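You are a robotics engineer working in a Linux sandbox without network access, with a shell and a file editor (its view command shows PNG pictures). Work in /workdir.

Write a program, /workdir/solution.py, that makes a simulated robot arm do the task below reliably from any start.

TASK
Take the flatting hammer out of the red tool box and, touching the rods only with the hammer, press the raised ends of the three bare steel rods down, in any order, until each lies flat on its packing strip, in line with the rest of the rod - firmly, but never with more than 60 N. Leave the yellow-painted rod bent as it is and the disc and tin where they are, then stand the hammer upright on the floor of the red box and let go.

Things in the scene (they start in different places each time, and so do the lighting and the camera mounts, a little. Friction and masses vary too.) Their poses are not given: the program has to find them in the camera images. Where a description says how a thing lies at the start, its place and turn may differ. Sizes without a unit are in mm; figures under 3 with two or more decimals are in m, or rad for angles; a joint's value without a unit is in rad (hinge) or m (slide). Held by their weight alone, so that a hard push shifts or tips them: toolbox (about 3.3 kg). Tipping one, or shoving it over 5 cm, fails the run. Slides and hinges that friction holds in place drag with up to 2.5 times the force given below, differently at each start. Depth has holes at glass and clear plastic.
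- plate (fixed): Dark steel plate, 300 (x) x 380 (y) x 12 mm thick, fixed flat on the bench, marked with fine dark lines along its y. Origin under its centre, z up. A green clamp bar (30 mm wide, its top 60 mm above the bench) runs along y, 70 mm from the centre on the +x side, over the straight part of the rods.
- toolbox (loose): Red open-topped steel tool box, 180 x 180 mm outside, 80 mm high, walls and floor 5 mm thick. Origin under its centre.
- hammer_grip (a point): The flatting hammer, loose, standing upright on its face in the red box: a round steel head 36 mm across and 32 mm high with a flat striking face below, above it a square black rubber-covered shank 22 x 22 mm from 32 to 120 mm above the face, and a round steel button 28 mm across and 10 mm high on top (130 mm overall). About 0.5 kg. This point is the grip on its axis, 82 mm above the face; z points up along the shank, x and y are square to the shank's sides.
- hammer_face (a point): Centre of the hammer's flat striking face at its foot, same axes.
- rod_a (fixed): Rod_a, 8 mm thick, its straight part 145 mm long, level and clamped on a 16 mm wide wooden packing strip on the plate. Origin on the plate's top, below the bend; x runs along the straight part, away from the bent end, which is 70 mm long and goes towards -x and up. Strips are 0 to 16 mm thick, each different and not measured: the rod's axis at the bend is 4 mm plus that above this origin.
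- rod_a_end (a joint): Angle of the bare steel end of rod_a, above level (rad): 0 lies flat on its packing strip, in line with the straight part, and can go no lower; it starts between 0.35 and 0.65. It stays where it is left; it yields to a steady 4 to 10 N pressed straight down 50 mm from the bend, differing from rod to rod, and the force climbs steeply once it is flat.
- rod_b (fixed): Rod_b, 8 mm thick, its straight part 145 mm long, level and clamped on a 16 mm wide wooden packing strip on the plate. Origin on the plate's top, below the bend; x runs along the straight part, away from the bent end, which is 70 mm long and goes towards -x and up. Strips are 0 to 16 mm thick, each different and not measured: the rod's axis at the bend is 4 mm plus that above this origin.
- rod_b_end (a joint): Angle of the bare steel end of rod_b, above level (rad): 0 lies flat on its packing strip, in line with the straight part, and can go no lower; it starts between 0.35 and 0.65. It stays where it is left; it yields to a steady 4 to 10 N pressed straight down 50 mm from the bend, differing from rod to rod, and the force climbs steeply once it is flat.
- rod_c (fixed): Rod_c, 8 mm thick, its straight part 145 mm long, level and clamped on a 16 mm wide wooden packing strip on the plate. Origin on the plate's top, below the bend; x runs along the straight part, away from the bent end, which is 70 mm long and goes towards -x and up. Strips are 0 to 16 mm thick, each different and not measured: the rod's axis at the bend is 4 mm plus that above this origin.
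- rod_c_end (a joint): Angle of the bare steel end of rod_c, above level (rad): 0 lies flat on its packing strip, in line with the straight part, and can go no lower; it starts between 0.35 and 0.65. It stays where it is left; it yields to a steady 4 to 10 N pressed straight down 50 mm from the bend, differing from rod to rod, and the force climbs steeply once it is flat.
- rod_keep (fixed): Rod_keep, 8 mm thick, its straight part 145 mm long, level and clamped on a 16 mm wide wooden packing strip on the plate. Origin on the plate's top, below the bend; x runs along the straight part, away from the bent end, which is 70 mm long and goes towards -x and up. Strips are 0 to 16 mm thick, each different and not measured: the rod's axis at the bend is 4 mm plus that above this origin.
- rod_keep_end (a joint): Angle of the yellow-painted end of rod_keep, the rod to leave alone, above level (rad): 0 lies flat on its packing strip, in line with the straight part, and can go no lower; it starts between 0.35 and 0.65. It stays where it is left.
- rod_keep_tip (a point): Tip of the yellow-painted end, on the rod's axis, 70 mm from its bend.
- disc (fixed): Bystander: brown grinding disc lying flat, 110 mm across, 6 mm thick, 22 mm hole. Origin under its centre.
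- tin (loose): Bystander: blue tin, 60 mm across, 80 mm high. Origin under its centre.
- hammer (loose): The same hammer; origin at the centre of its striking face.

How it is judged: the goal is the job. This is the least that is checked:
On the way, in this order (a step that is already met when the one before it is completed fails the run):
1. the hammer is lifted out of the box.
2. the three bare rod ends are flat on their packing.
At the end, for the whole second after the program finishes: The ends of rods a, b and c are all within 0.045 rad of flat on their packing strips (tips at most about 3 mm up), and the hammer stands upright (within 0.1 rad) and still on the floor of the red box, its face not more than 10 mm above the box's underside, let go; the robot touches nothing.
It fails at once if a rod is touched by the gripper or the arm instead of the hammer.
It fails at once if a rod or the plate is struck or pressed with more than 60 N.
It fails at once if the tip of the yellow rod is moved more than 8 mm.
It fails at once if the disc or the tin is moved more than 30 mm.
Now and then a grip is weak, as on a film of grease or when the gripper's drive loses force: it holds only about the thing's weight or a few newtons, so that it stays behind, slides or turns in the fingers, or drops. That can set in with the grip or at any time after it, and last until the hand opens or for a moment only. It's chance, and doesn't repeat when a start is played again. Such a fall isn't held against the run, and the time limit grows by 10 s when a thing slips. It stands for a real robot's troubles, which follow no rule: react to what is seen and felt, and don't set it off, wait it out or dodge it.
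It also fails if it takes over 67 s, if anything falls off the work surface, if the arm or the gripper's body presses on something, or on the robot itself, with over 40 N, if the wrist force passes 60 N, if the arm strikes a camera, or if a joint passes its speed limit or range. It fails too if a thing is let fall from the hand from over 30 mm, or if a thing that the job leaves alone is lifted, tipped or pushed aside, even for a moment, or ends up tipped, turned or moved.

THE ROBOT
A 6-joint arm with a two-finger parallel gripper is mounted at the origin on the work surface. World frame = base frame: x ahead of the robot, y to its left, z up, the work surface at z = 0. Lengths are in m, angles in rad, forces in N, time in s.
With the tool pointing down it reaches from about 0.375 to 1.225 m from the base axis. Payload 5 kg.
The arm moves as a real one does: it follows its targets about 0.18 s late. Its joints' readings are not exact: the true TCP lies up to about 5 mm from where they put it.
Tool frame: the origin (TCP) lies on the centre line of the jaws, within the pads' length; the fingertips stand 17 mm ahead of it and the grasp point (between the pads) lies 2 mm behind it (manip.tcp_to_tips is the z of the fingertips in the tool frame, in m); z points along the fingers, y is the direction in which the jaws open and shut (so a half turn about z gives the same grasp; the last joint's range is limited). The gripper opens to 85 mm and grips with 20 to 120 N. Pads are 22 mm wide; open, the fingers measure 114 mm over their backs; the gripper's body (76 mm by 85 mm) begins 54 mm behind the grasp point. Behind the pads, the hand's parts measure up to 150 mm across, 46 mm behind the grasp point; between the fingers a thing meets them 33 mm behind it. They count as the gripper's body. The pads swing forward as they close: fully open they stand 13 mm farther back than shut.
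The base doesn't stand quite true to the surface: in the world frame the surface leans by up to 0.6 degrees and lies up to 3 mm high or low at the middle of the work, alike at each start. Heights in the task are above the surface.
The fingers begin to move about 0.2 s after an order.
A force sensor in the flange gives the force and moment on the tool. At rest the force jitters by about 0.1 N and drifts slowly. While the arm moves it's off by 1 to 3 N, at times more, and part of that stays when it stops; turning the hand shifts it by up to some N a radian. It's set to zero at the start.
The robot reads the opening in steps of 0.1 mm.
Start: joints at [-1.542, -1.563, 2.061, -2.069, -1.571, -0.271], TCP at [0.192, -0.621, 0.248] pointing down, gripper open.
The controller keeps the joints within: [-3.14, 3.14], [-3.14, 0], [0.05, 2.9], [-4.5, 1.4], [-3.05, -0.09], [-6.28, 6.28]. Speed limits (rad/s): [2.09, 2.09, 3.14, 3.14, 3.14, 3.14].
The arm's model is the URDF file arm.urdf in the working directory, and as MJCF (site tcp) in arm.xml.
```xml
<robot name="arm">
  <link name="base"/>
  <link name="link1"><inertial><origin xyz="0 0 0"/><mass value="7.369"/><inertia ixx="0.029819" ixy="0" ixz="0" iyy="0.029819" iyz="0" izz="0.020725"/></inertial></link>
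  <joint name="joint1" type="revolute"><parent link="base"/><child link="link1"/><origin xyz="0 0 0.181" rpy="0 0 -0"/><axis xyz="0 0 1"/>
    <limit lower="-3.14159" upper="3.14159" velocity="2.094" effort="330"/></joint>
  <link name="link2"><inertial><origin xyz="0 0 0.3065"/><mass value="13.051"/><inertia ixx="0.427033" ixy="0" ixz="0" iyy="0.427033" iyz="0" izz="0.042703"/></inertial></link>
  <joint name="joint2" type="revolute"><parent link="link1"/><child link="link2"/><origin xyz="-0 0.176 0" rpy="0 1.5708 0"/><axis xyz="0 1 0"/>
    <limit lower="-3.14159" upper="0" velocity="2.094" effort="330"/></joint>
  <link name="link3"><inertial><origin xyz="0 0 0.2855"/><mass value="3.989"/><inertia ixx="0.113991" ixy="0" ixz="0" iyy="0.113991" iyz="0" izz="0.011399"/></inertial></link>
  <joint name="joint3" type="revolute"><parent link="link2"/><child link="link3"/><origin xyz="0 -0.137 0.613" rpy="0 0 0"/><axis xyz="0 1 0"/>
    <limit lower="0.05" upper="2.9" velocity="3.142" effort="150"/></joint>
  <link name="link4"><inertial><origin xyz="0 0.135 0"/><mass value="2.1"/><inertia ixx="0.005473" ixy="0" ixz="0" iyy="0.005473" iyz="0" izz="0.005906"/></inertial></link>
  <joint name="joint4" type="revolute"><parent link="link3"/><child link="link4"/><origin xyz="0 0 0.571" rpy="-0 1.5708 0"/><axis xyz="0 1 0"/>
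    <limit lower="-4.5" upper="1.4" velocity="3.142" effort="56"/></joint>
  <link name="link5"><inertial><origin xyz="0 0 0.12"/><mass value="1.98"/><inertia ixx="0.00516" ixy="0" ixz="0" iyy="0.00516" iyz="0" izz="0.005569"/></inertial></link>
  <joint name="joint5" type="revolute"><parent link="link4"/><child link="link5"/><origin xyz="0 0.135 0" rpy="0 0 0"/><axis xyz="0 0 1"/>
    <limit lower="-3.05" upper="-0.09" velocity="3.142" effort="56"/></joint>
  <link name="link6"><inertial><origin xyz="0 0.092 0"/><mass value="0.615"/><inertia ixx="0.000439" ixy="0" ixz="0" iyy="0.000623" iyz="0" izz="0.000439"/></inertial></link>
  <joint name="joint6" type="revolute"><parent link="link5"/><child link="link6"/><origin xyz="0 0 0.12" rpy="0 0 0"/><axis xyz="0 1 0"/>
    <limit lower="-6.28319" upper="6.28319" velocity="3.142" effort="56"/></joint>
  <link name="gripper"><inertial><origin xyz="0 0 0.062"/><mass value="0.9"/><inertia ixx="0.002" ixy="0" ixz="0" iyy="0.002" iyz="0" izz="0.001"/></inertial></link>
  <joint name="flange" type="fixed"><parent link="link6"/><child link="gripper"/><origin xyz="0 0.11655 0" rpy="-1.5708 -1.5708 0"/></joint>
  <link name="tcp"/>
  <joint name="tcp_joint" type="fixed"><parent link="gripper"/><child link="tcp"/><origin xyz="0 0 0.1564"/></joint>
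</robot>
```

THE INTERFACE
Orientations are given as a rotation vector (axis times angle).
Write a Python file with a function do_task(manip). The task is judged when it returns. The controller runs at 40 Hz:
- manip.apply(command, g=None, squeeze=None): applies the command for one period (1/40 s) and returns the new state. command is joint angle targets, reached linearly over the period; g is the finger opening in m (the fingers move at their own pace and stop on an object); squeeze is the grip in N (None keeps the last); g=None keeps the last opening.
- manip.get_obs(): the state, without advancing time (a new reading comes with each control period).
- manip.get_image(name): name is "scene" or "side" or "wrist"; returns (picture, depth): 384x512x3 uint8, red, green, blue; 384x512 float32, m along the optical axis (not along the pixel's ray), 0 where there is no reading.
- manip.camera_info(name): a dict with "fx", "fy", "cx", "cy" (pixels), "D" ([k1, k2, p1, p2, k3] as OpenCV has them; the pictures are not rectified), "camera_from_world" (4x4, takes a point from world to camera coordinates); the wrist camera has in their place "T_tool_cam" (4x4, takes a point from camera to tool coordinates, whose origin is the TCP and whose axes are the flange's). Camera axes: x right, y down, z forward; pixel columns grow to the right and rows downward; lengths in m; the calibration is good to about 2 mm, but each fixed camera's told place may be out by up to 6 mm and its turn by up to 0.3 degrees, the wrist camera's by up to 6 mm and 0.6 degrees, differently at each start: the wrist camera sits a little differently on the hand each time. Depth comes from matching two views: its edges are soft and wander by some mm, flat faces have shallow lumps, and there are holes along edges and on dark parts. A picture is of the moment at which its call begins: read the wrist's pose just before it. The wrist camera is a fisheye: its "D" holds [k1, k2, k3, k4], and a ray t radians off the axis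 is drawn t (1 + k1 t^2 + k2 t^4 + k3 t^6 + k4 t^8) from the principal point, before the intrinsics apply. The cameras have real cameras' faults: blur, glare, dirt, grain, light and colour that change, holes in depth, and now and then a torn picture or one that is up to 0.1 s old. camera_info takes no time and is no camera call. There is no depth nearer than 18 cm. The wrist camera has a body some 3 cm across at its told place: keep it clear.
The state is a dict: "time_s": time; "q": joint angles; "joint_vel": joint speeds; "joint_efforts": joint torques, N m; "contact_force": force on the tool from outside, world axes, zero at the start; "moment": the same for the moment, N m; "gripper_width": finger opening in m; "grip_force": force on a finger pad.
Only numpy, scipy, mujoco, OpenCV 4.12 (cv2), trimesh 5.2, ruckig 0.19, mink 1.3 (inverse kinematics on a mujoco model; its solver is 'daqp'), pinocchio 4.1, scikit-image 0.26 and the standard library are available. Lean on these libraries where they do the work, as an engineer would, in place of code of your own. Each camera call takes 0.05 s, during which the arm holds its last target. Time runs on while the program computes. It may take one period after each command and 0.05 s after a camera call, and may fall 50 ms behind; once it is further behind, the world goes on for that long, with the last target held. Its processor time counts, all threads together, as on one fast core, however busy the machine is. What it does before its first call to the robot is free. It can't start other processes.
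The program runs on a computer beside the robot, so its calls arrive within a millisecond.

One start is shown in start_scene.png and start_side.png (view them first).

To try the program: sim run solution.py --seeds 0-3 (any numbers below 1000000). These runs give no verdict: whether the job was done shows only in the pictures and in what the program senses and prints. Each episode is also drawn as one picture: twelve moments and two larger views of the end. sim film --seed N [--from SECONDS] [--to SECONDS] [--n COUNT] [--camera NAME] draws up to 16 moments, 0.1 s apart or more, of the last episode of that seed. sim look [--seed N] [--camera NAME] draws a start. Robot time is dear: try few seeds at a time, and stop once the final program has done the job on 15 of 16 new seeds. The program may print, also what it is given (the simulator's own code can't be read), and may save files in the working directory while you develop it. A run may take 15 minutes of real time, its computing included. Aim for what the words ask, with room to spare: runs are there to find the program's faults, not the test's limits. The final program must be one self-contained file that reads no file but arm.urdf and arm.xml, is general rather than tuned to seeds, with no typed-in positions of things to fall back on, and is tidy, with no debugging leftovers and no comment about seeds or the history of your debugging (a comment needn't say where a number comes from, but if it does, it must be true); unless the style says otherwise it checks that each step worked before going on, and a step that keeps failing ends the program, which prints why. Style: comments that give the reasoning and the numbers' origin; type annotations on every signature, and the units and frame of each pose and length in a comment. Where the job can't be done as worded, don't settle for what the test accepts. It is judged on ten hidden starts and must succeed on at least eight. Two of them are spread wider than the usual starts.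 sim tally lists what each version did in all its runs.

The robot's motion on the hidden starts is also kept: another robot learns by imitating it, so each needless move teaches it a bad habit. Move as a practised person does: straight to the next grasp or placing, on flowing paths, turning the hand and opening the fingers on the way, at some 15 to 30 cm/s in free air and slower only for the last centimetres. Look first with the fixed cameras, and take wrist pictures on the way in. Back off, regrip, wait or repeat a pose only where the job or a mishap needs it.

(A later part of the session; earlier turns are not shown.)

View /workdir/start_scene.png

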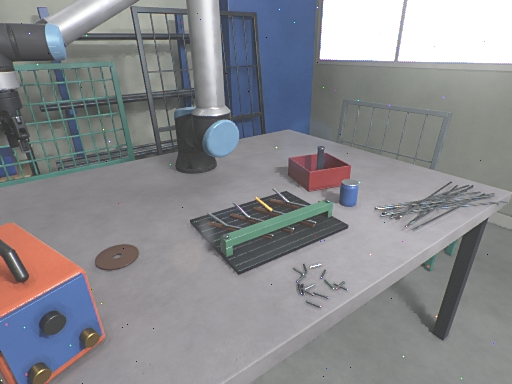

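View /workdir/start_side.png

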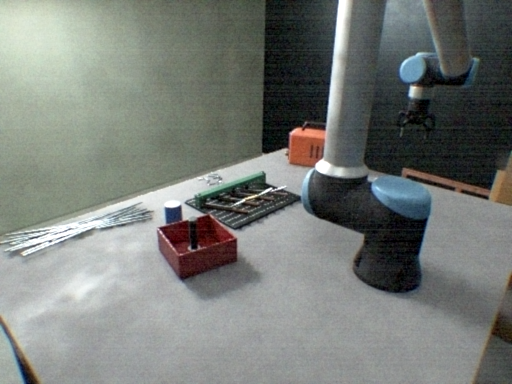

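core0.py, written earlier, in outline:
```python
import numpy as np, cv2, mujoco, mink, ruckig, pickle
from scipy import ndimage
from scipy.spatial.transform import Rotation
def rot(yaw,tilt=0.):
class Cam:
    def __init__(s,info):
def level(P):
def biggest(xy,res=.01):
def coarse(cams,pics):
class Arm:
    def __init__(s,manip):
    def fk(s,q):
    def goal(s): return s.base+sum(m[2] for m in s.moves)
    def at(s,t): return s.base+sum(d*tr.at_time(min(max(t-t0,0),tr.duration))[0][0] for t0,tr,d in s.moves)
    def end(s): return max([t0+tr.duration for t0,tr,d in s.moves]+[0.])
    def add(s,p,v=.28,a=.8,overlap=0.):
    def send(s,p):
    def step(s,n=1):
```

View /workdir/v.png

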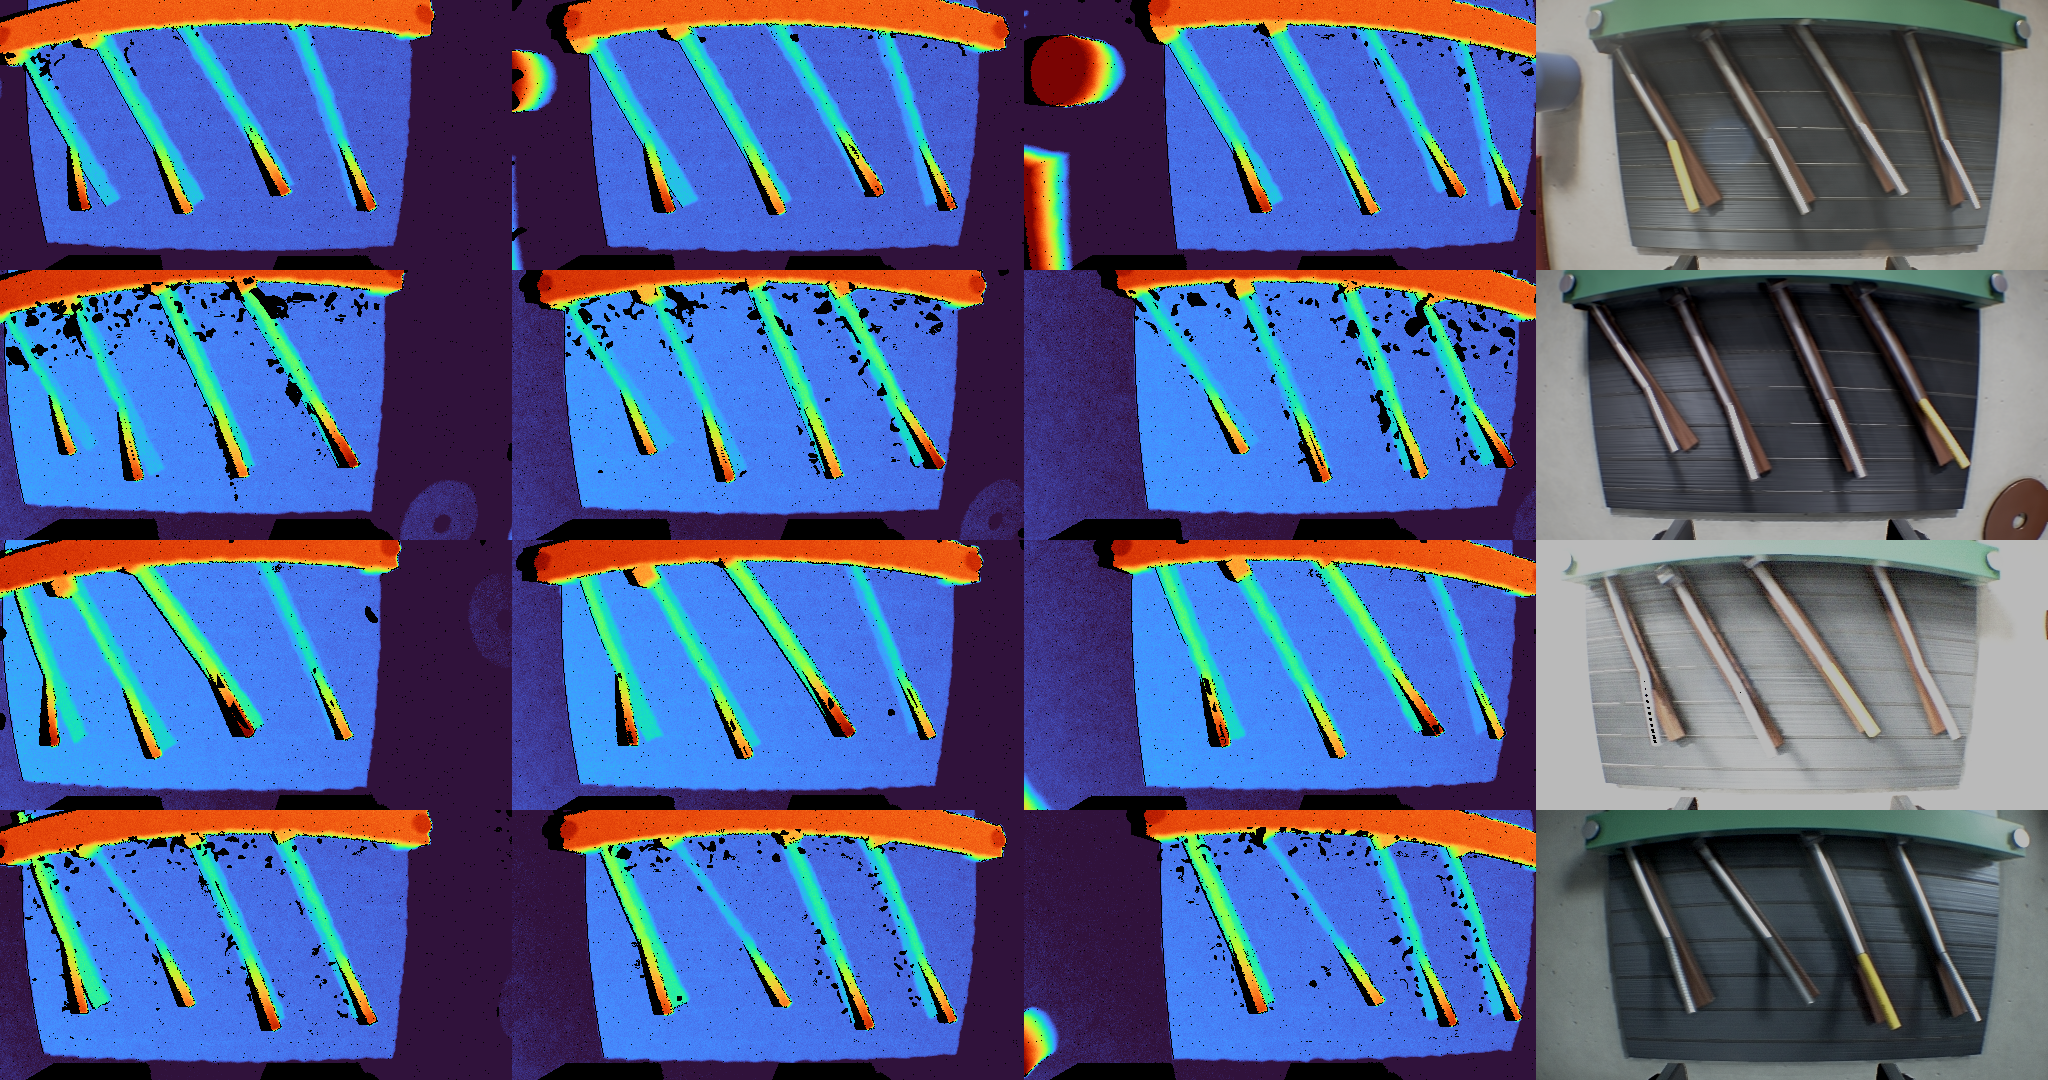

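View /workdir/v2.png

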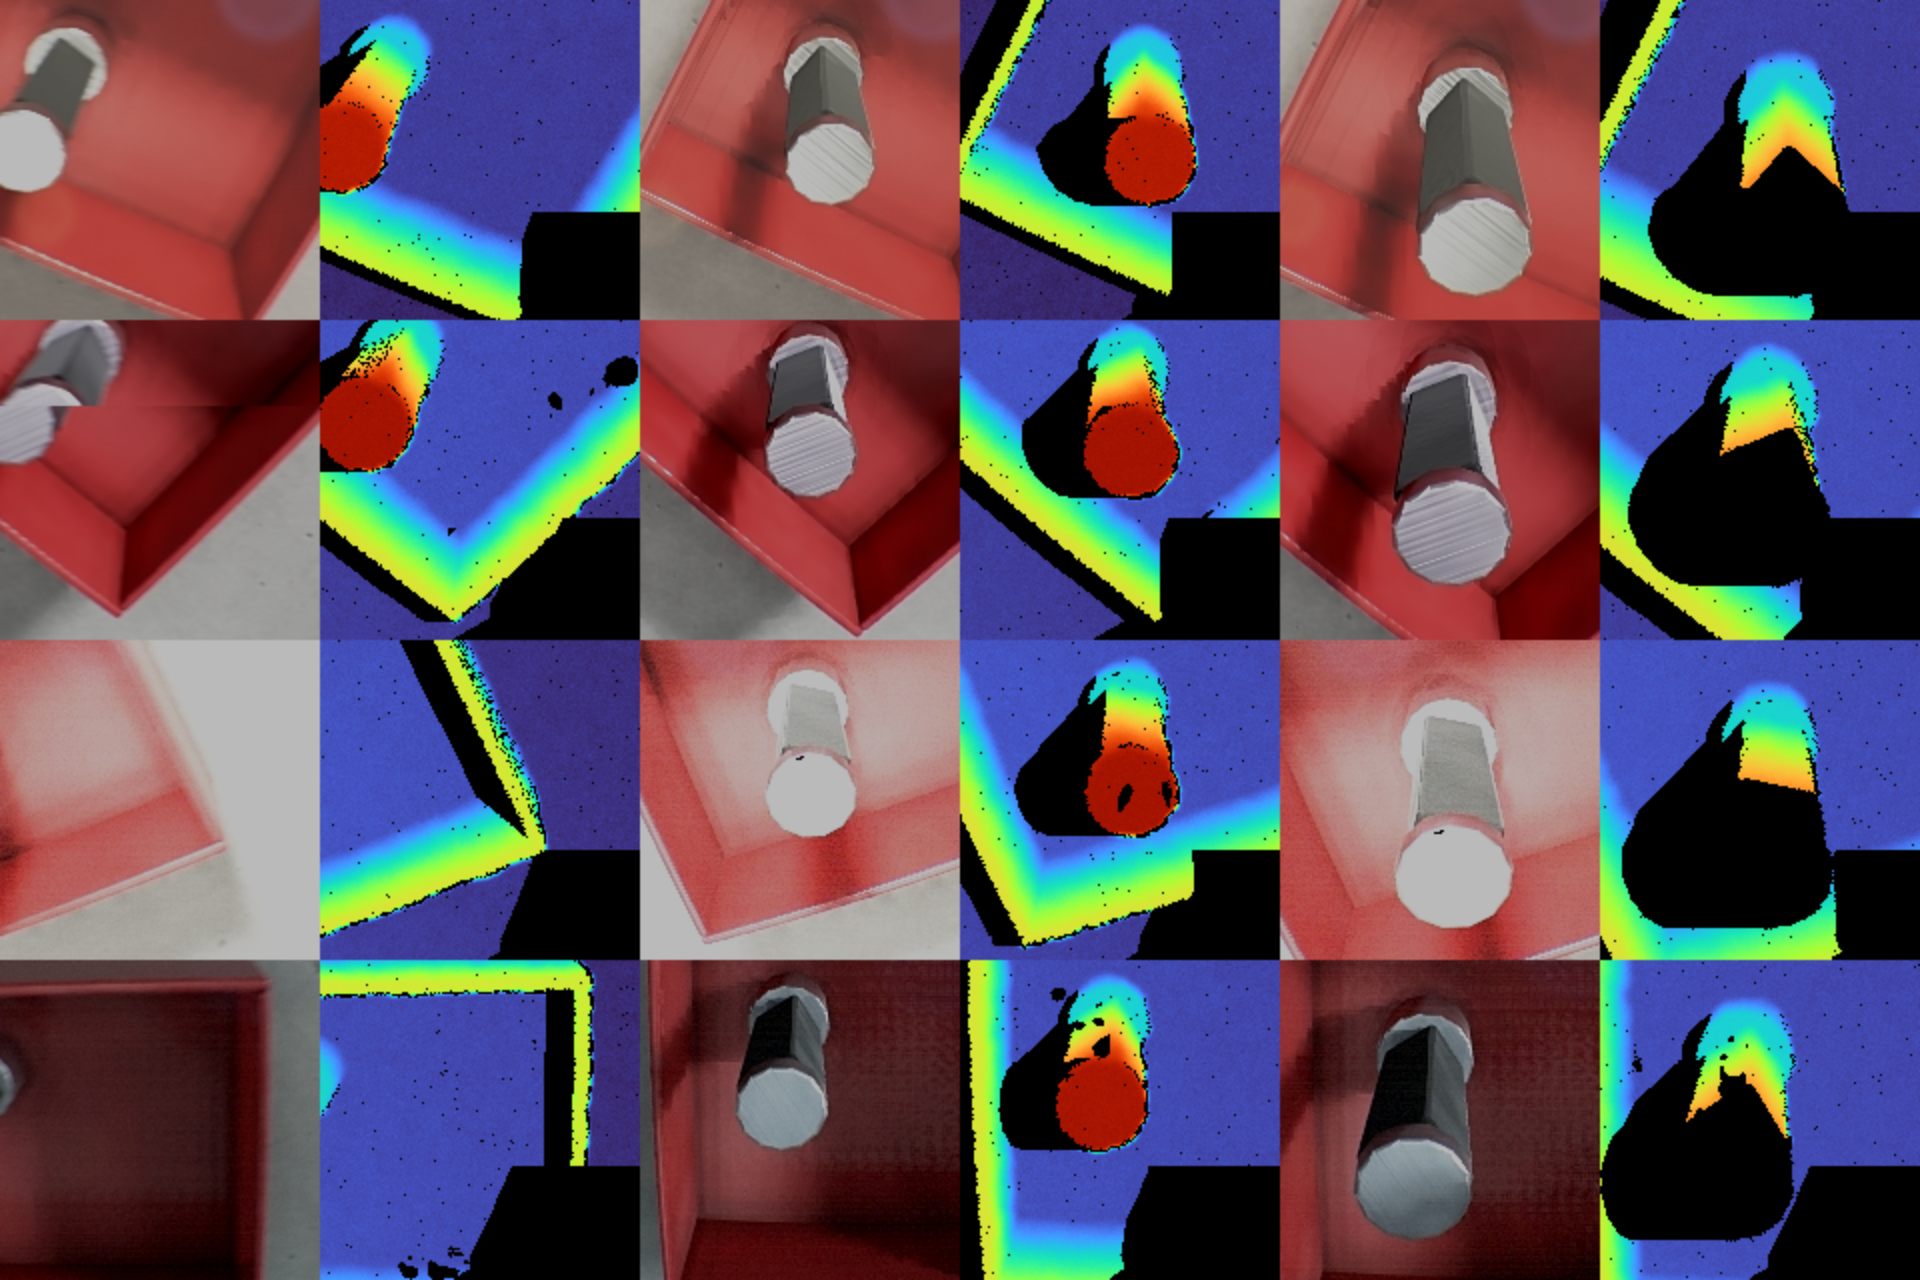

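```bash
cd /workdir; cat > perc0.py <<'E'
from core0 import *
from scipy.optimize import least_squares
def project(cam,pc):
    r=np.hypot(pc[...,0],pc[...,1]);t=np.arctan2(r,pc[...,2]);t2=t*t;D=cam.D
    s=t*(1+t2*(D[0]+t2*(D[1]+t2*(D[2]+t2*D[3]))))/np.maximum(r,1e-9)
    return np.stack([cam.K[0,0]*pc[...,0]*s+cam.K[0,2],cam.K[1,1]*pc[...,1]*s+cam.K[1,2]],-1)
def calib(cam,im,w,zt=.004):
    g=np.log(cv2.GaussianBlur(im.astype(np.float32).mean(2),(0,0),1.)+20)
    a=[];b=[]
    for sg in(-1,1):
        h=w/2
        for y in np.linspace(.001,.005,5): a.append([.011,sg*(h+y),zt]);b.append([.001,0,0])
        for x in np.linspace(-.007,.008,8): a.append([x,sg*h,zt]);b.append([0,-sg*.001,0])
        for z in np.linspace(.005,.024,8): a.append([-.011,sg*h,zt-z]);b.append([0,-sg*.001,0])
    a=np.array(a);b=np.array(b);R=cam.T[:3,:3];best=np.zeros(3)
    for st,n,e in((.0015,5,1.),(.0004,4,.6)):
        G=best+st*np.stack(np.meshgrid(*[np.arange(-n,n+1)]*3),-1).reshape(-1,3)
        f=lambda p:cv2.remap(g,project(cam,(p[None]-cam.T[:3,3]-G[:,None])@R).astype(np.float32),None,cv2.INTER_LINEAR)
        sc=np.sqrt(np.maximum(f(a+e*b)-f(a-e*b),0)).mean(1);best=G[sc.argmax()]
    return best,sc.max(),project(cam,(a-cam.T[:3,3]-best)@R)
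def plane(p,k):
    A=np.c_[p[:,:2],np.ones(len(p))]
    for t in(.003,.002,.002): c=np.linalg.lstsq(A[k],p[k,2],rcond=None)[0];k=abs(A@c-p[:,2])<t
    return c
def rods(cam,s,c):
    R=Rotation.from_euler('z',c['yaw']).as_matrix();o=np.r_[c['plate'],0];T=s['T']@cam.T
    ok=s['dep']>0;P=(cam.rays[ok]*s['dep'][ok][:,None])@(R.T@T[:3,:3]).T.astype(np.float32)+(R.T@(T[:3,3]-o)).astype(np.float32);C=s['im'][ok]
    k=(P[:,0]>-.17)&(P[:,0]<.03)&(abs(P[:,1])<.2);P=P[k];C=C[k]
    q=P[(P[:,0]>-.135)&(abs(P[:,1])<.17)][::9]
    if len(q)<500:return []
    pl=plane(q,abs(q[:,2]-np.percentile(q[:,2],40))<.004)
    h=P[:,2]-P[:,:2]@pl[:2]-pl[2];k=(h>.004)&(h<.075);xy=P[k,:2].astype(float);h=h[k];C=C[k].astype(float)
    cell=np.unique(np.round(xy/.004).astype(int)@[1000,1],return_index=True)[1];V=xy[cell]
    ang=np.arange(-1,1,.025);N=np.c_[-np.sin(ang),np.cos(ang)];out=[]
    for _ in range(4):
        if len(V)<30:break
        b=np.round(V@N.T/.004).astype(int)+75+150*np.arange(len(ang))
        H=ndimage.uniform_filter1d(np.bincount(b.ravel(),minlength=150*len(ang)).reshape(-1,150).astype(float),3,axis=1)
        i,j=np.unravel_index(H.argmax(),H.shape);n=N[i];d=(j-75)*.004;V=V[abs(V@n-d)>.018]
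        for it in range(2):
            u=np.array([n[1],-n[0]]);k=abs(xy@n-d)<(.013,.009)[it];sx=xy[k]@u;t=xy[k]@n-d;hh=h[k]
            bi=np.floor((sx-sx.min())/.003).astype(int);idx=np.flatnonzero(np.bincount(bi)>=4)
            top=np.zeros(bi.max()+1);np.maximum.at(top,bi,hh);r=hh>top[bi]-.003
            cnt=np.maximum(np.bincount(bi[r]),1);S,Tt,Z=[(np.bincount(bi[r],v[r])/cnt)[idx] for v in(sx,t,hh)]
            if len(S)<20:break
            it_=Z[S<S.min()+.03].argmax();S,Tt,Z=S[it_:],Tt[it_:],Z[it_:]
            f=np.polyfit(S,Tt,1);p0=n*(d+f[1]);a=np.arctan2(u[1],u[0])+np.arctan(f[0]);n=np.array([-np.sin(a),np.cos(a)]);d=p0@n
        else:
            fit=least_squares(lambda p:p[1]+np.maximum(p[0]-S,0)*np.tan(p[2])-Z,[S[0]+.06,np.median(Z[-10:]),.5],loss='soft_l1',f_scale=.001,x_scale=[.01,.01,.1])
            sb,z,an=fit.x;u=np.array([n[1],-n[0]]);bend=n*d+u*sb
            hi=(hh>z+.04*np.tan(an))&(sx<sb);tip=np.percentile(sx[hi],1) if hi.sum()>5 else 0
            e=(sx<sb-.015)&(hh>z+(sb-sx)*np.tan(an)-.004);col=np.median(C[k][e],axis=0) if e.any() else np.zeros(3)
            out.append(np.r_[bend*1000,a,z*1000,(z+pl[:2]@bend+pl[2])*1000,an,(sb-tip)/np.cos(an)*1000,np.median(abs(fit.fun))*1000,len(S),col,(min(col[:2])-col[2])/(col.max()+10)])
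    return sorted(out,key=lambda r:r[1])
def hammer(cam,s,xy):
    T=s['T']@cam.T;ok=s['dep']>0;P=(cam.rays[ok]*s['dep'][ok][:,None])@T[:3,:3].T.astype(np.float32)+T[:3,3].astype(np.float32)
    P=P[(abs(P[:,0]-xy[0])<.045)&(abs(P[:,1]-xy[1])<.045)].astype(float);t=P[(P[:,2]>.115)&(P[:,2]<.16)]
    if len(t)<200:return
    z=np.median(t[t[:,2]>np.percentile(t[:,2],90)-.003,2]);t=t[abs(t[:,2]-z)<.003,:2]
    an=np.arange(8)*np.pi/8;U=np.c_[np.cos(an),np.sin(an)];lo,hi=np.percentile(t@U.T,[1,99],axis=0);c=np.linalg.lstsq(U,(lo+hi)/2,rcond=None)[0]
    q=P[(P[:,2]<z-.02)&(P[:,2]>z-.088),:2]-c;q=q[np.linalg.norm(q,axis=1)<.02];q=q[::max(1,len(q)//300)]
    if len(q)<40:return
    def res(p):
        cs,sn=np.cos(p[2]),np.sin(p[2]);v=(q-p[:2])@[[cs,-sn],[sn,cs]];return np.r_[abs(v).max(1)-.011,p[:2]*2]
    y0=min(np.arange(18)*np.pi/36,key=lambda y:np.minimum(abs(res(np.array([0,0,y]))),.003).sum())
    f=least_squares(res,[0,0,y0],loss='soft_l1',f_scale=.001,x_scale=[.01,.01,1])
    return np.r_[c*1000,z*1000,(hi-lo).min()*1000,(hi-lo).max()*1000,f.x[:2]*1000,np.degrees(y0),np.degrees(f.x[2])%90,np.median(abs(f.fun))*1000,len(q),np.linalg.norm(s['T'][:2,3]-c)*1000]
if __name__=='__main__':
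    import glob,time
    np.set_printoptions(precision=2,suppress=True,linewidth=200);r=[]
    for f in sorted(glob.glob('data/fix*')):
        d=pickle.load(open(f,'rb'));cam=Cam(d['wrist_info']);t=time.time();b,sc,uv=calib(cam,d['wrist'][0][0],.0854);print(b*1000,sc,time.time()-t,calib(cam,d['wrist'][1][0],.0854)[0]*1000)
        im=cv2.resize(d['wrist'][0][0][225:335,100:410,::-1],None,fx=3,fy=3)
        for p in uv: cv2.circle(im,tuple(((p-[100,225])*3+1).round().astype(int)),1,(0,0,255),-1)
        r.append(im)
    cv2.imwrite('v.png',np.vstack([np.hstack(r[i:i+2]) for i in range(0,8,2)]))
    for f in sorted(glob.glob('data/fly*')):
        d=pickle.load(open(f,'rb'));cam=Cam(d['info']['wrist']);cam.T=cam.T.copy();b=calib(cam,d['pics']['wrist'][0],.0854)[0];cam.T[:3,3]+=b;print(f,b*1000,d['c']['ham']*1000);c=d['c'];A=[]
        for s in d['shots']:
            y=(s['T'][:2,3]-c['plate'])@[-np.sin(c['yaw']),np.cos(c['yaw'])]
            if abs(y)<.17: t=time.time();A+=[np.r_[r,y*1000,(time.time()-t)*1000] for r in rods(cam,s,c)]
        print(np.array(sorted(A,key=lambda r:r[1])))
        for s in d['shots']:
            h=hammer(cam,s,c['ham'])
            if h is not None:print(h)
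E
python perc0.py
```

View /workdir/v.png

```text
[3.  4.5 4.1] 0.7359499 0.012026071548461914 [3.  4.5 4.1]
[0. 0. 6.] 0.9099953 0.008555173873901367 [0. 0. 6.]
[ 4.9 -0.4  2.6] 0.76411164 0.008615970611572266 [ 4.9 -0.4  2.6]
[ 3.8 -1.5  5.2] 0.77522075 0.008575677871704102 [ 3.7 -1.5  4.9]
[-3.4 -1.1  0.4] 0.7705798 0.008629798889160156 [-3.4 -1.1  0.4]
[ 0.8 -1.5  7.5] 0.7923534 0.008485555648803711 [ 0.8 -1.5  7.5]
[-0.4  0.4 -1.5] 0.91723025 0.008615732192993164 [-0.4  0.4 -1.5]
[0.8 1.9 4.8] 0.88576305 0.008986711502075195 [0.8 1.9 4.8]
data/fly_0.57622.pkl [ 4.9 -0.4  2.6] [531.67 387.88]
[[ -40.68 -110.77    0.38   13.96   24.07    0.62   74.46    0.16   44.    186.    186.    185.      0.01  -38.84   20.02]
 [ -39.41 -110.41    0.38   14.02   24.06    0.61   73.31    0.16   45.    186.    186.    186.      0.   -106.41   31.46]
 [ -40.55 -110.07    0.38   13.72   23.93    0.61   74.66    0.24   45.    186.    186.    182.      0.02   27.19   19.83]
 [ -41.08 -110.01    0.38   13.61   23.91    0.61   71.71    0.23   45.    138.    149.    161.     -0.13   93.62   22.27]
 [ -23.3  -101.75    0.35   13.35   23.73   -0.15   72.68    0.58   41.     96.     74.     59.      0.14  164.31   19.02]
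 [ -28.1   -30.31    0.55   15.56   25.88    0.55   72.92    0.23   45.    186.    186.    186.      0.   -106.41   31.47]
 [ -29.01  -30.15    0.55   15.56   25.96    0.55   73.49    0.23   44.    186.    186.    186.      0.    -38.84   20.03]
 [ -30.89  -30.11    0.55   15.42   26.09    0.55   73.77    0.31   44.     69.     65.     61.      0.05  164.31   19.03]
 [ -29.39  -30.01    0.55   15.59   26.07    0.55   73.03    0.27   45.    186.    186.    184.      0.01   27.19   19.84]
 [ -30.09  -29.85    0.55   15.5    26.09    0.55   77.08    0.22   45.    180.    178.    179.     -0.01   93.62   22.27]
 [ -42.87   46.61    0.51   17.88   28.68    0.42   71.09    0.21   51.    186.    186.    186.      0.     27.19   19.84]
 [ -41.81   46.67    0.51   17.79   28.5     0.41   71.38    0.14   50.    186.    186.    186.      0.    -38.84   20.03]
 [ -41.32   46.86    0.5    17.76   28.4     0.41   70.32    0.2    49.    186.    186.    183.      0.02 -106.41   31.48]
 [ -43.05   47.05    0.51   17.91   28.84    0.41   70.56    0.14   50.    184.    181.    177.      0.02   93.62   22.28]
 [ -43.13   47.49    0.51   17.65   28.67    0.41   72.24    0.23   51.     75.     75.     74.      0.01  164.31   19.03]
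 [ -40.09  131.31    0.5    16.01   26.97    0.6    72.09    0.5    43.    186.    183.    111.      0.37 -106.41   31.48]
 [ -40.98  131.8     0.53   16.75   27.79    0.6    72.9     0.25   48.    186.    186.    126.      0.31  -38.84   20.03]
 [ -43.08  132.18    0.52   17.04   28.38    0.6    72.16    0.23   49.     61.     59.     55.      0.06  164.31   19.04]
 [ -41.33  132.18    0.52   16.92   28.04    0.6    72.73    0.19   48.    186.    186.    132.      0.28   27.19   19.85]
 [ -42.09  132.23    0.52   17.12   28.39    0.6    73.06    0.22   48.    186.    186.    136.      0.26   93.62   22.28]]
[530.47 381.35 136.37  24.35  25.42  -1.04   0.94  55.    61.2    0.37 345.   128.22]
[530.4  381.53 136.5   24.33  25.95  -1.61  -0.59  75.    62.39   0.28 420.    46.11]
[530.24 381.76 136.79  24.26  25.77  -1.25  -0.15  60.    62.27   0.28 427.     2.16]
[530.24 382.   136.8   24.5   25.37  -1.27  -0.43  55.    61.86   0.21 426.     5.85]
[530.24 381.87 136.85  24.62  25.54  -0.99  -0.37  60.    61.89   0.26 429.     6.11]
data/fly_0.58115.pkl [0. 0. 6.] [400.82 338.17]
[[ -52.6  -117.53    0.55   19.02   26.31   -0.21   50.81    0.61   49.     91.     61.     50.      0.11  136.84   21.76]
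 [ -35.95 -109.82    0.54   19.5    29.51    0.62   71.67    0.17   46.    186.    164.     82.      0.42 -157.57   17.89]
 [ -35.78 -109.48    0.55   19.24   29.05    0.62   73.51    0.19   47.    186.    180.    108.      0.37 -124.47   21.67]
 [ -36.28 -109.25    0.54   19.37   28.62    0.63   74.47    0.23   46.    186.    185.    129.5     0.28  -63.82   20.56]
 [ -37.08 -109.21    0.54   19.29   27.97    0.63   74.14    0.17   46.    186.    184.    142.      0.21    2.01   20.46]
 [ -36.92 -108.78    0.55   19.22   27.25    0.62   74.81    0.27   46.    186.    183.    140.      0.22   68.06   19.99]
 [ -38.28  -29.89    0.4    17.3    28.4     0.38   71.26    0.25   48.    122.    114.    124.     -0.07 -157.57   17.9 ]
 [ -38.46  -29.74    0.4    17.53   28.4     0.38   71.15    0.17   47.    177.    168.    174.     -0.03 -124.47   21.68]
 [ -38.88  -29.48    0.4    17.55   27.85    0.38   71.61    0.15   47.    186.    186.    186.      0.    -63.82   20.56]
 [ -38.84  -29.08    0.4    17.49   27.23    0.38   72.19    0.13   47.    180.    176.    182.     -0.03    2.01   20.47]
 [ -38.25  -28.25    0.41   17.41   26.53    0.37   72.47    0.22   47.    170.    167.    174.     -0.04   68.06   20.  ]
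 [ -39.76  -27.93    0.4    17.51   26.      0.38   72.12    0.23   47.    132.5   133.5   141.5    -0.06  136.84   21.77]
 [ -42.13   53.69    0.4    11.57   23.8     0.55   72.08    0.43   40.    110.5   109.5   115.     -0.04 -157.57   17.91]
 [ -43.14   53.74    0.41   11.82   23.79    0.55   72.08    0.28   47.    156.    151.    163.     -0.07 -124.47   21.69]
 [ -43.1    54.33    0.41   11.98   23.38    0.55   72.51    0.19   48.    186.    186.    186.      0.    -63.82   20.57]
 [ -43.39   54.62    0.41   12.08   22.95    0.55   73.39    0.19   48.    186.    186.    186.      0.      2.01   20.47]
 [ -44.17   54.9     0.41   12.25   22.5     0.55   73.7     0.15   48.    186.    186.    186.      0.     68.06   20.  ]
 [ -44.04   55.49    0.42   12.25   21.88    0.54   73.92    0.22   48.    186.    186.    186.      0.    136.84   21.77]
 [ -24.56  129.32    0.59   10.26   22.61    0.46   72.22    0.28   44.    176.5   170.    176.     -0.03  -63.82   20.57]
 [ -25.17  129.46    0.59   10.69   22.52    0.46   71.45    0.19   44.    186.    186.    186.      0.      2.01   20.48]
 [ -25.96  129.65    0.59   10.88   22.07    0.46   70.94    0.19   44.    186.    186.    186.      0.     68.06   20.01]
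 [ -25.93  130.28    0.59   11.06   21.67    0.46   70.85    0.28   44.    186.    186.    186.      0.    136.84   21.78]
 [ -22.54  130.39    0.62    9.43   22.38    0.45   72.9     0.62   30.    124.    120.    130.     -0.07 -124.47   21.69]]
[403.68 338.7  137.41  24.83  26.21  -1.31   1.16  70.    55.44   0.33 343.   118.33]
[403.42 339.41 136.89  24.82  25.44  -1.62   0.2   50.    55.75   0.24 377.    39.35]
[403.3  339.95 136.71  24.38  25.43  -0.87  -0.26  55.    53.88   0.25 354.     4.94]
[403.24 339.88 136.71  24.28  25.13  -1.09  -0.26  55.    53.95   0.22 358.     3.  ]
[403.26 339.85 136.75  24.58  25.18  -1.    -0.22  55.    54.59   0.26 354.     2.98]
data/fly_0.58467.pkl [ 3.8 -1.5  5.2] [557.59 316.49]
[[ -30.45 -117.94    0.44   12.27   23.47    0.46   72.1     0.27   45.    186.    186.    186.      0.   -144.2    18.72]
 [ -31.57 -117.72    0.44   12.4    22.67    0.47   71.42    0.19   44.    186.    186.    186.      0.    -71.19   19.12]
 [ -30.98 -117.26    0.44   12.23   21.7     0.46   72.69    0.18   44.    186.    186.    186.      0.     -4.76   19.44]
 [ -31.41 -116.58    0.45   11.95   20.67    0.47   73.46    0.23   44.    186.    186.    186.      0.     61.18   20.51]
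 [ -30.7  -115.69    0.43   11.55   19.53    0.44  -84.6     0.38   37.    184.    185.    182.      0.01  128.61   21.37]
 [ -30.29  -33.1     0.6    21.47   34.      0.57   71.39    0.18   45.    186.    186.    178.      0.04 -144.2    18.72]
 [ -30.45  -32.67    0.61   21.57   33.16    0.56   72.28    0.22   46.    186.    186.    180.      0.03  -71.19   19.12]
 [ -30.41  -31.66    0.6    21.56   32.35    0.56   72.44    0.19   46.    186.    186.    182.      0.02   -4.76   19.45]
 [ -30.33  -31.33    0.61   21.66   31.68    0.56   72.35    0.25   46.    186.    186.    180.      0.03   61.18   20.51]
 [ -30.81  -31.27    0.6    21.55   30.82    0.57   72.35    0.28   44.    186.    186.    171.      0.08  128.61   21.38]
 [ -44.86   41.92    0.5    14.77   28.55    0.38   71.67    0.25   52.    186.    186.    186.      0.   -144.2    18.73]
 [ -46.45   42.16    0.5    15.12   27.16    0.39   69.52    0.16   52.    186.    186.    186.      0.     -4.76   19.45]
 [ -45.68   42.36    0.51   14.96   27.82    0.39   71.37    0.2    52.    186.    186.    186.      0.    -71.19   19.13]
 [ -45.7    43.32    0.51   15.11   26.4     0.38   71.81    0.2    52.    186.    186.    186.      0.     61.18   20.52]
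 [ -45.78   43.71    0.5    15.02   25.56    0.39   72.88    0.22   51.    186.    186.    186.      0.    128.61   21.38]
 [ -33.54  123.88    0.37   15.68   29.74    0.56   71.29    0.26   43.    186.    186.    185.      0.01  -71.19   19.13]
 [ -24.92  123.93    0.34    7.71   22.66    0.58   81.12    0.38   25.    109.    115.    128.     -0.14 -144.2    18.73]
 [ -33.39  124.55    0.38   15.78   28.99    0.55   71.99    0.29   43.    186.    186.    186.      0.     -4.76   19.46]
 [ -34.28  124.64    0.37   15.99   28.45    0.57   70.58    0.2    43.    186.    186.    186.      0.     61.18   20.52]
 [ -33.06  125.8     0.38   15.92   27.6     0.55   72.29    0.24   44.    186.    186.    186.      0.    128.61   21.39]]
[556.67 315.84 139.05  25.34  26.09  -0.24   2.41  80.    67.95   0.47 368.   188.52]
[560.09 317.03 138.18  16.25  26.07  -3.46   1.37  70.    66.25   0.29 366.   106.3 ]
[557.79 317.37 137.37  24.35  25.69  -0.8    1.33  75.    69.12   0.29 400.    30.06]
[558.04 317.69 137.21  24.62  25.44  -1.51   0.34  85.    68.1    0.33 369.     3.09]
[558.1  317.82 137.19  24.35  25.51  -1.6    0.34  80.    67.79   0.27 362.     1.51]
data/fly_0.60123.pkl [3.  4.5 3.7] [548.78 437.75]
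[[ -44.67 -107.84    0.46   17.32   27.39    0.51   71.49    0.19   49.     99.    113.5   126.     -0.2   -35.24   20.6 ]
 [ -43.98 -107.82    0.46   17.33   27.77    0.5    72.      0.18   50.     89.    100.    106.     -0.15 -102.93   19.68]
 [ -44.47 -107.58    0.46   17.22   26.91    0.51   73.94    0.23   49.     93.    111.    132.5    -0.28   30.8    19.8 ]
 [ -44.97 -107.37    0.46   17.1    26.45    0.51   76.31    0.15   49.     71.     94.    124.     -0.4    97.11   20.07]
 [ -37.45 -102.36    0.42   16.65   25.58   -0.14   52.95    0.43   40.     14.5    14.     18.     -0.14  162.73   21.74]
 [ -47.57  -33.07    0.41   15.91   27.14    0.58   71.97    0.17   49.    177.    168.     71.      0.52 -102.93   19.68]
 [ -48.53  -32.89    0.41   15.93   26.8     0.59   72.28    0.21   49.    177.    169.     77.      0.49  -35.24   20.61]
 [ -47.95  -32.4     0.41   15.95   26.45    0.58   72.95    0.21   49.    165.    159.     75.      0.48   30.8    19.8 ]
 [ -48.12  -32.27    0.41   15.93   26.08    0.58   72.58    0.19   48.    123.    120.     54.      0.5    97.11   20.08]
 [ -48.13  -32.27    0.42   15.58   25.3     0.58   71.5     0.25   49.     98.5    99.5    47.      0.47  162.73   21.75]
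 [ -35.15   45.63    0.61    7.75   19.72    0.54   71.82    0.17   46.     49.     56.     59.     -0.14 -102.93   19.69]
 [ -35.56   45.67    0.61    7.91   19.52    0.54   72.48    0.2    47.     69.     77.     81.     -0.13  -35.24   20.61]
 [ -35.4    45.95    0.6     7.88   19.13    0.54   73.68    0.15   47.     81.     89.5    95.     -0.13   30.8    19.81]
 [ -35.53   46.25    0.61    8.08   18.97    0.54   71.2     0.23   48.     77.     89.     95.     -0.17   97.11   20.09]
 [ -35.45   46.47    0.6     7.8    18.23    0.54   74.91    0.2    47.     64.5    77.     87.     -0.23  162.73   21.75]
 [ -29.05  130.12    0.38   21.01   33.81    0.39   72.92    0.53   42.     82.     90.     96.     -0.13 -102.93   19.69]
 [ -31.25  130.36    0.41   21.92   34.39    0.39   70.11    0.24   44.    105.5   116.5   120.5    -0.11  -35.24   20.62]
 [ -31.73  130.53    0.4    22.18   33.92    0.39   69.79    0.13   44.    128.    138.    143.5    -0.1    97.11   20.09]
 [ -30.77  130.79    0.4    21.94   34.04    0.38   71.04    0.23   45.    126.    135.5   140.5    -0.1    30.8    19.81]
 [ -31.08  131.18    0.4    22.13   33.39    0.38   71.01    0.19   45.    105.5   116.    122.     -0.12  162.73   21.76]]
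[559.1  440.61 138.     5.53  19.71 -11.13   2.1   80.    32.79   0.39 300.    85.69]
[550.24 442.   138.16  24.28  25.3   -1.73   0.11  20.    32.3    0.28 440.    20.91]
[550.19 442.18 138.08  24.16  25.23  -1.46   0.14  40.    30.63   0.31 343.     5.34]
[550.31 442.05 138.01  24.18  25.37  -1.5    0.46  40.    30.38   0.3  353.     4.64]
```

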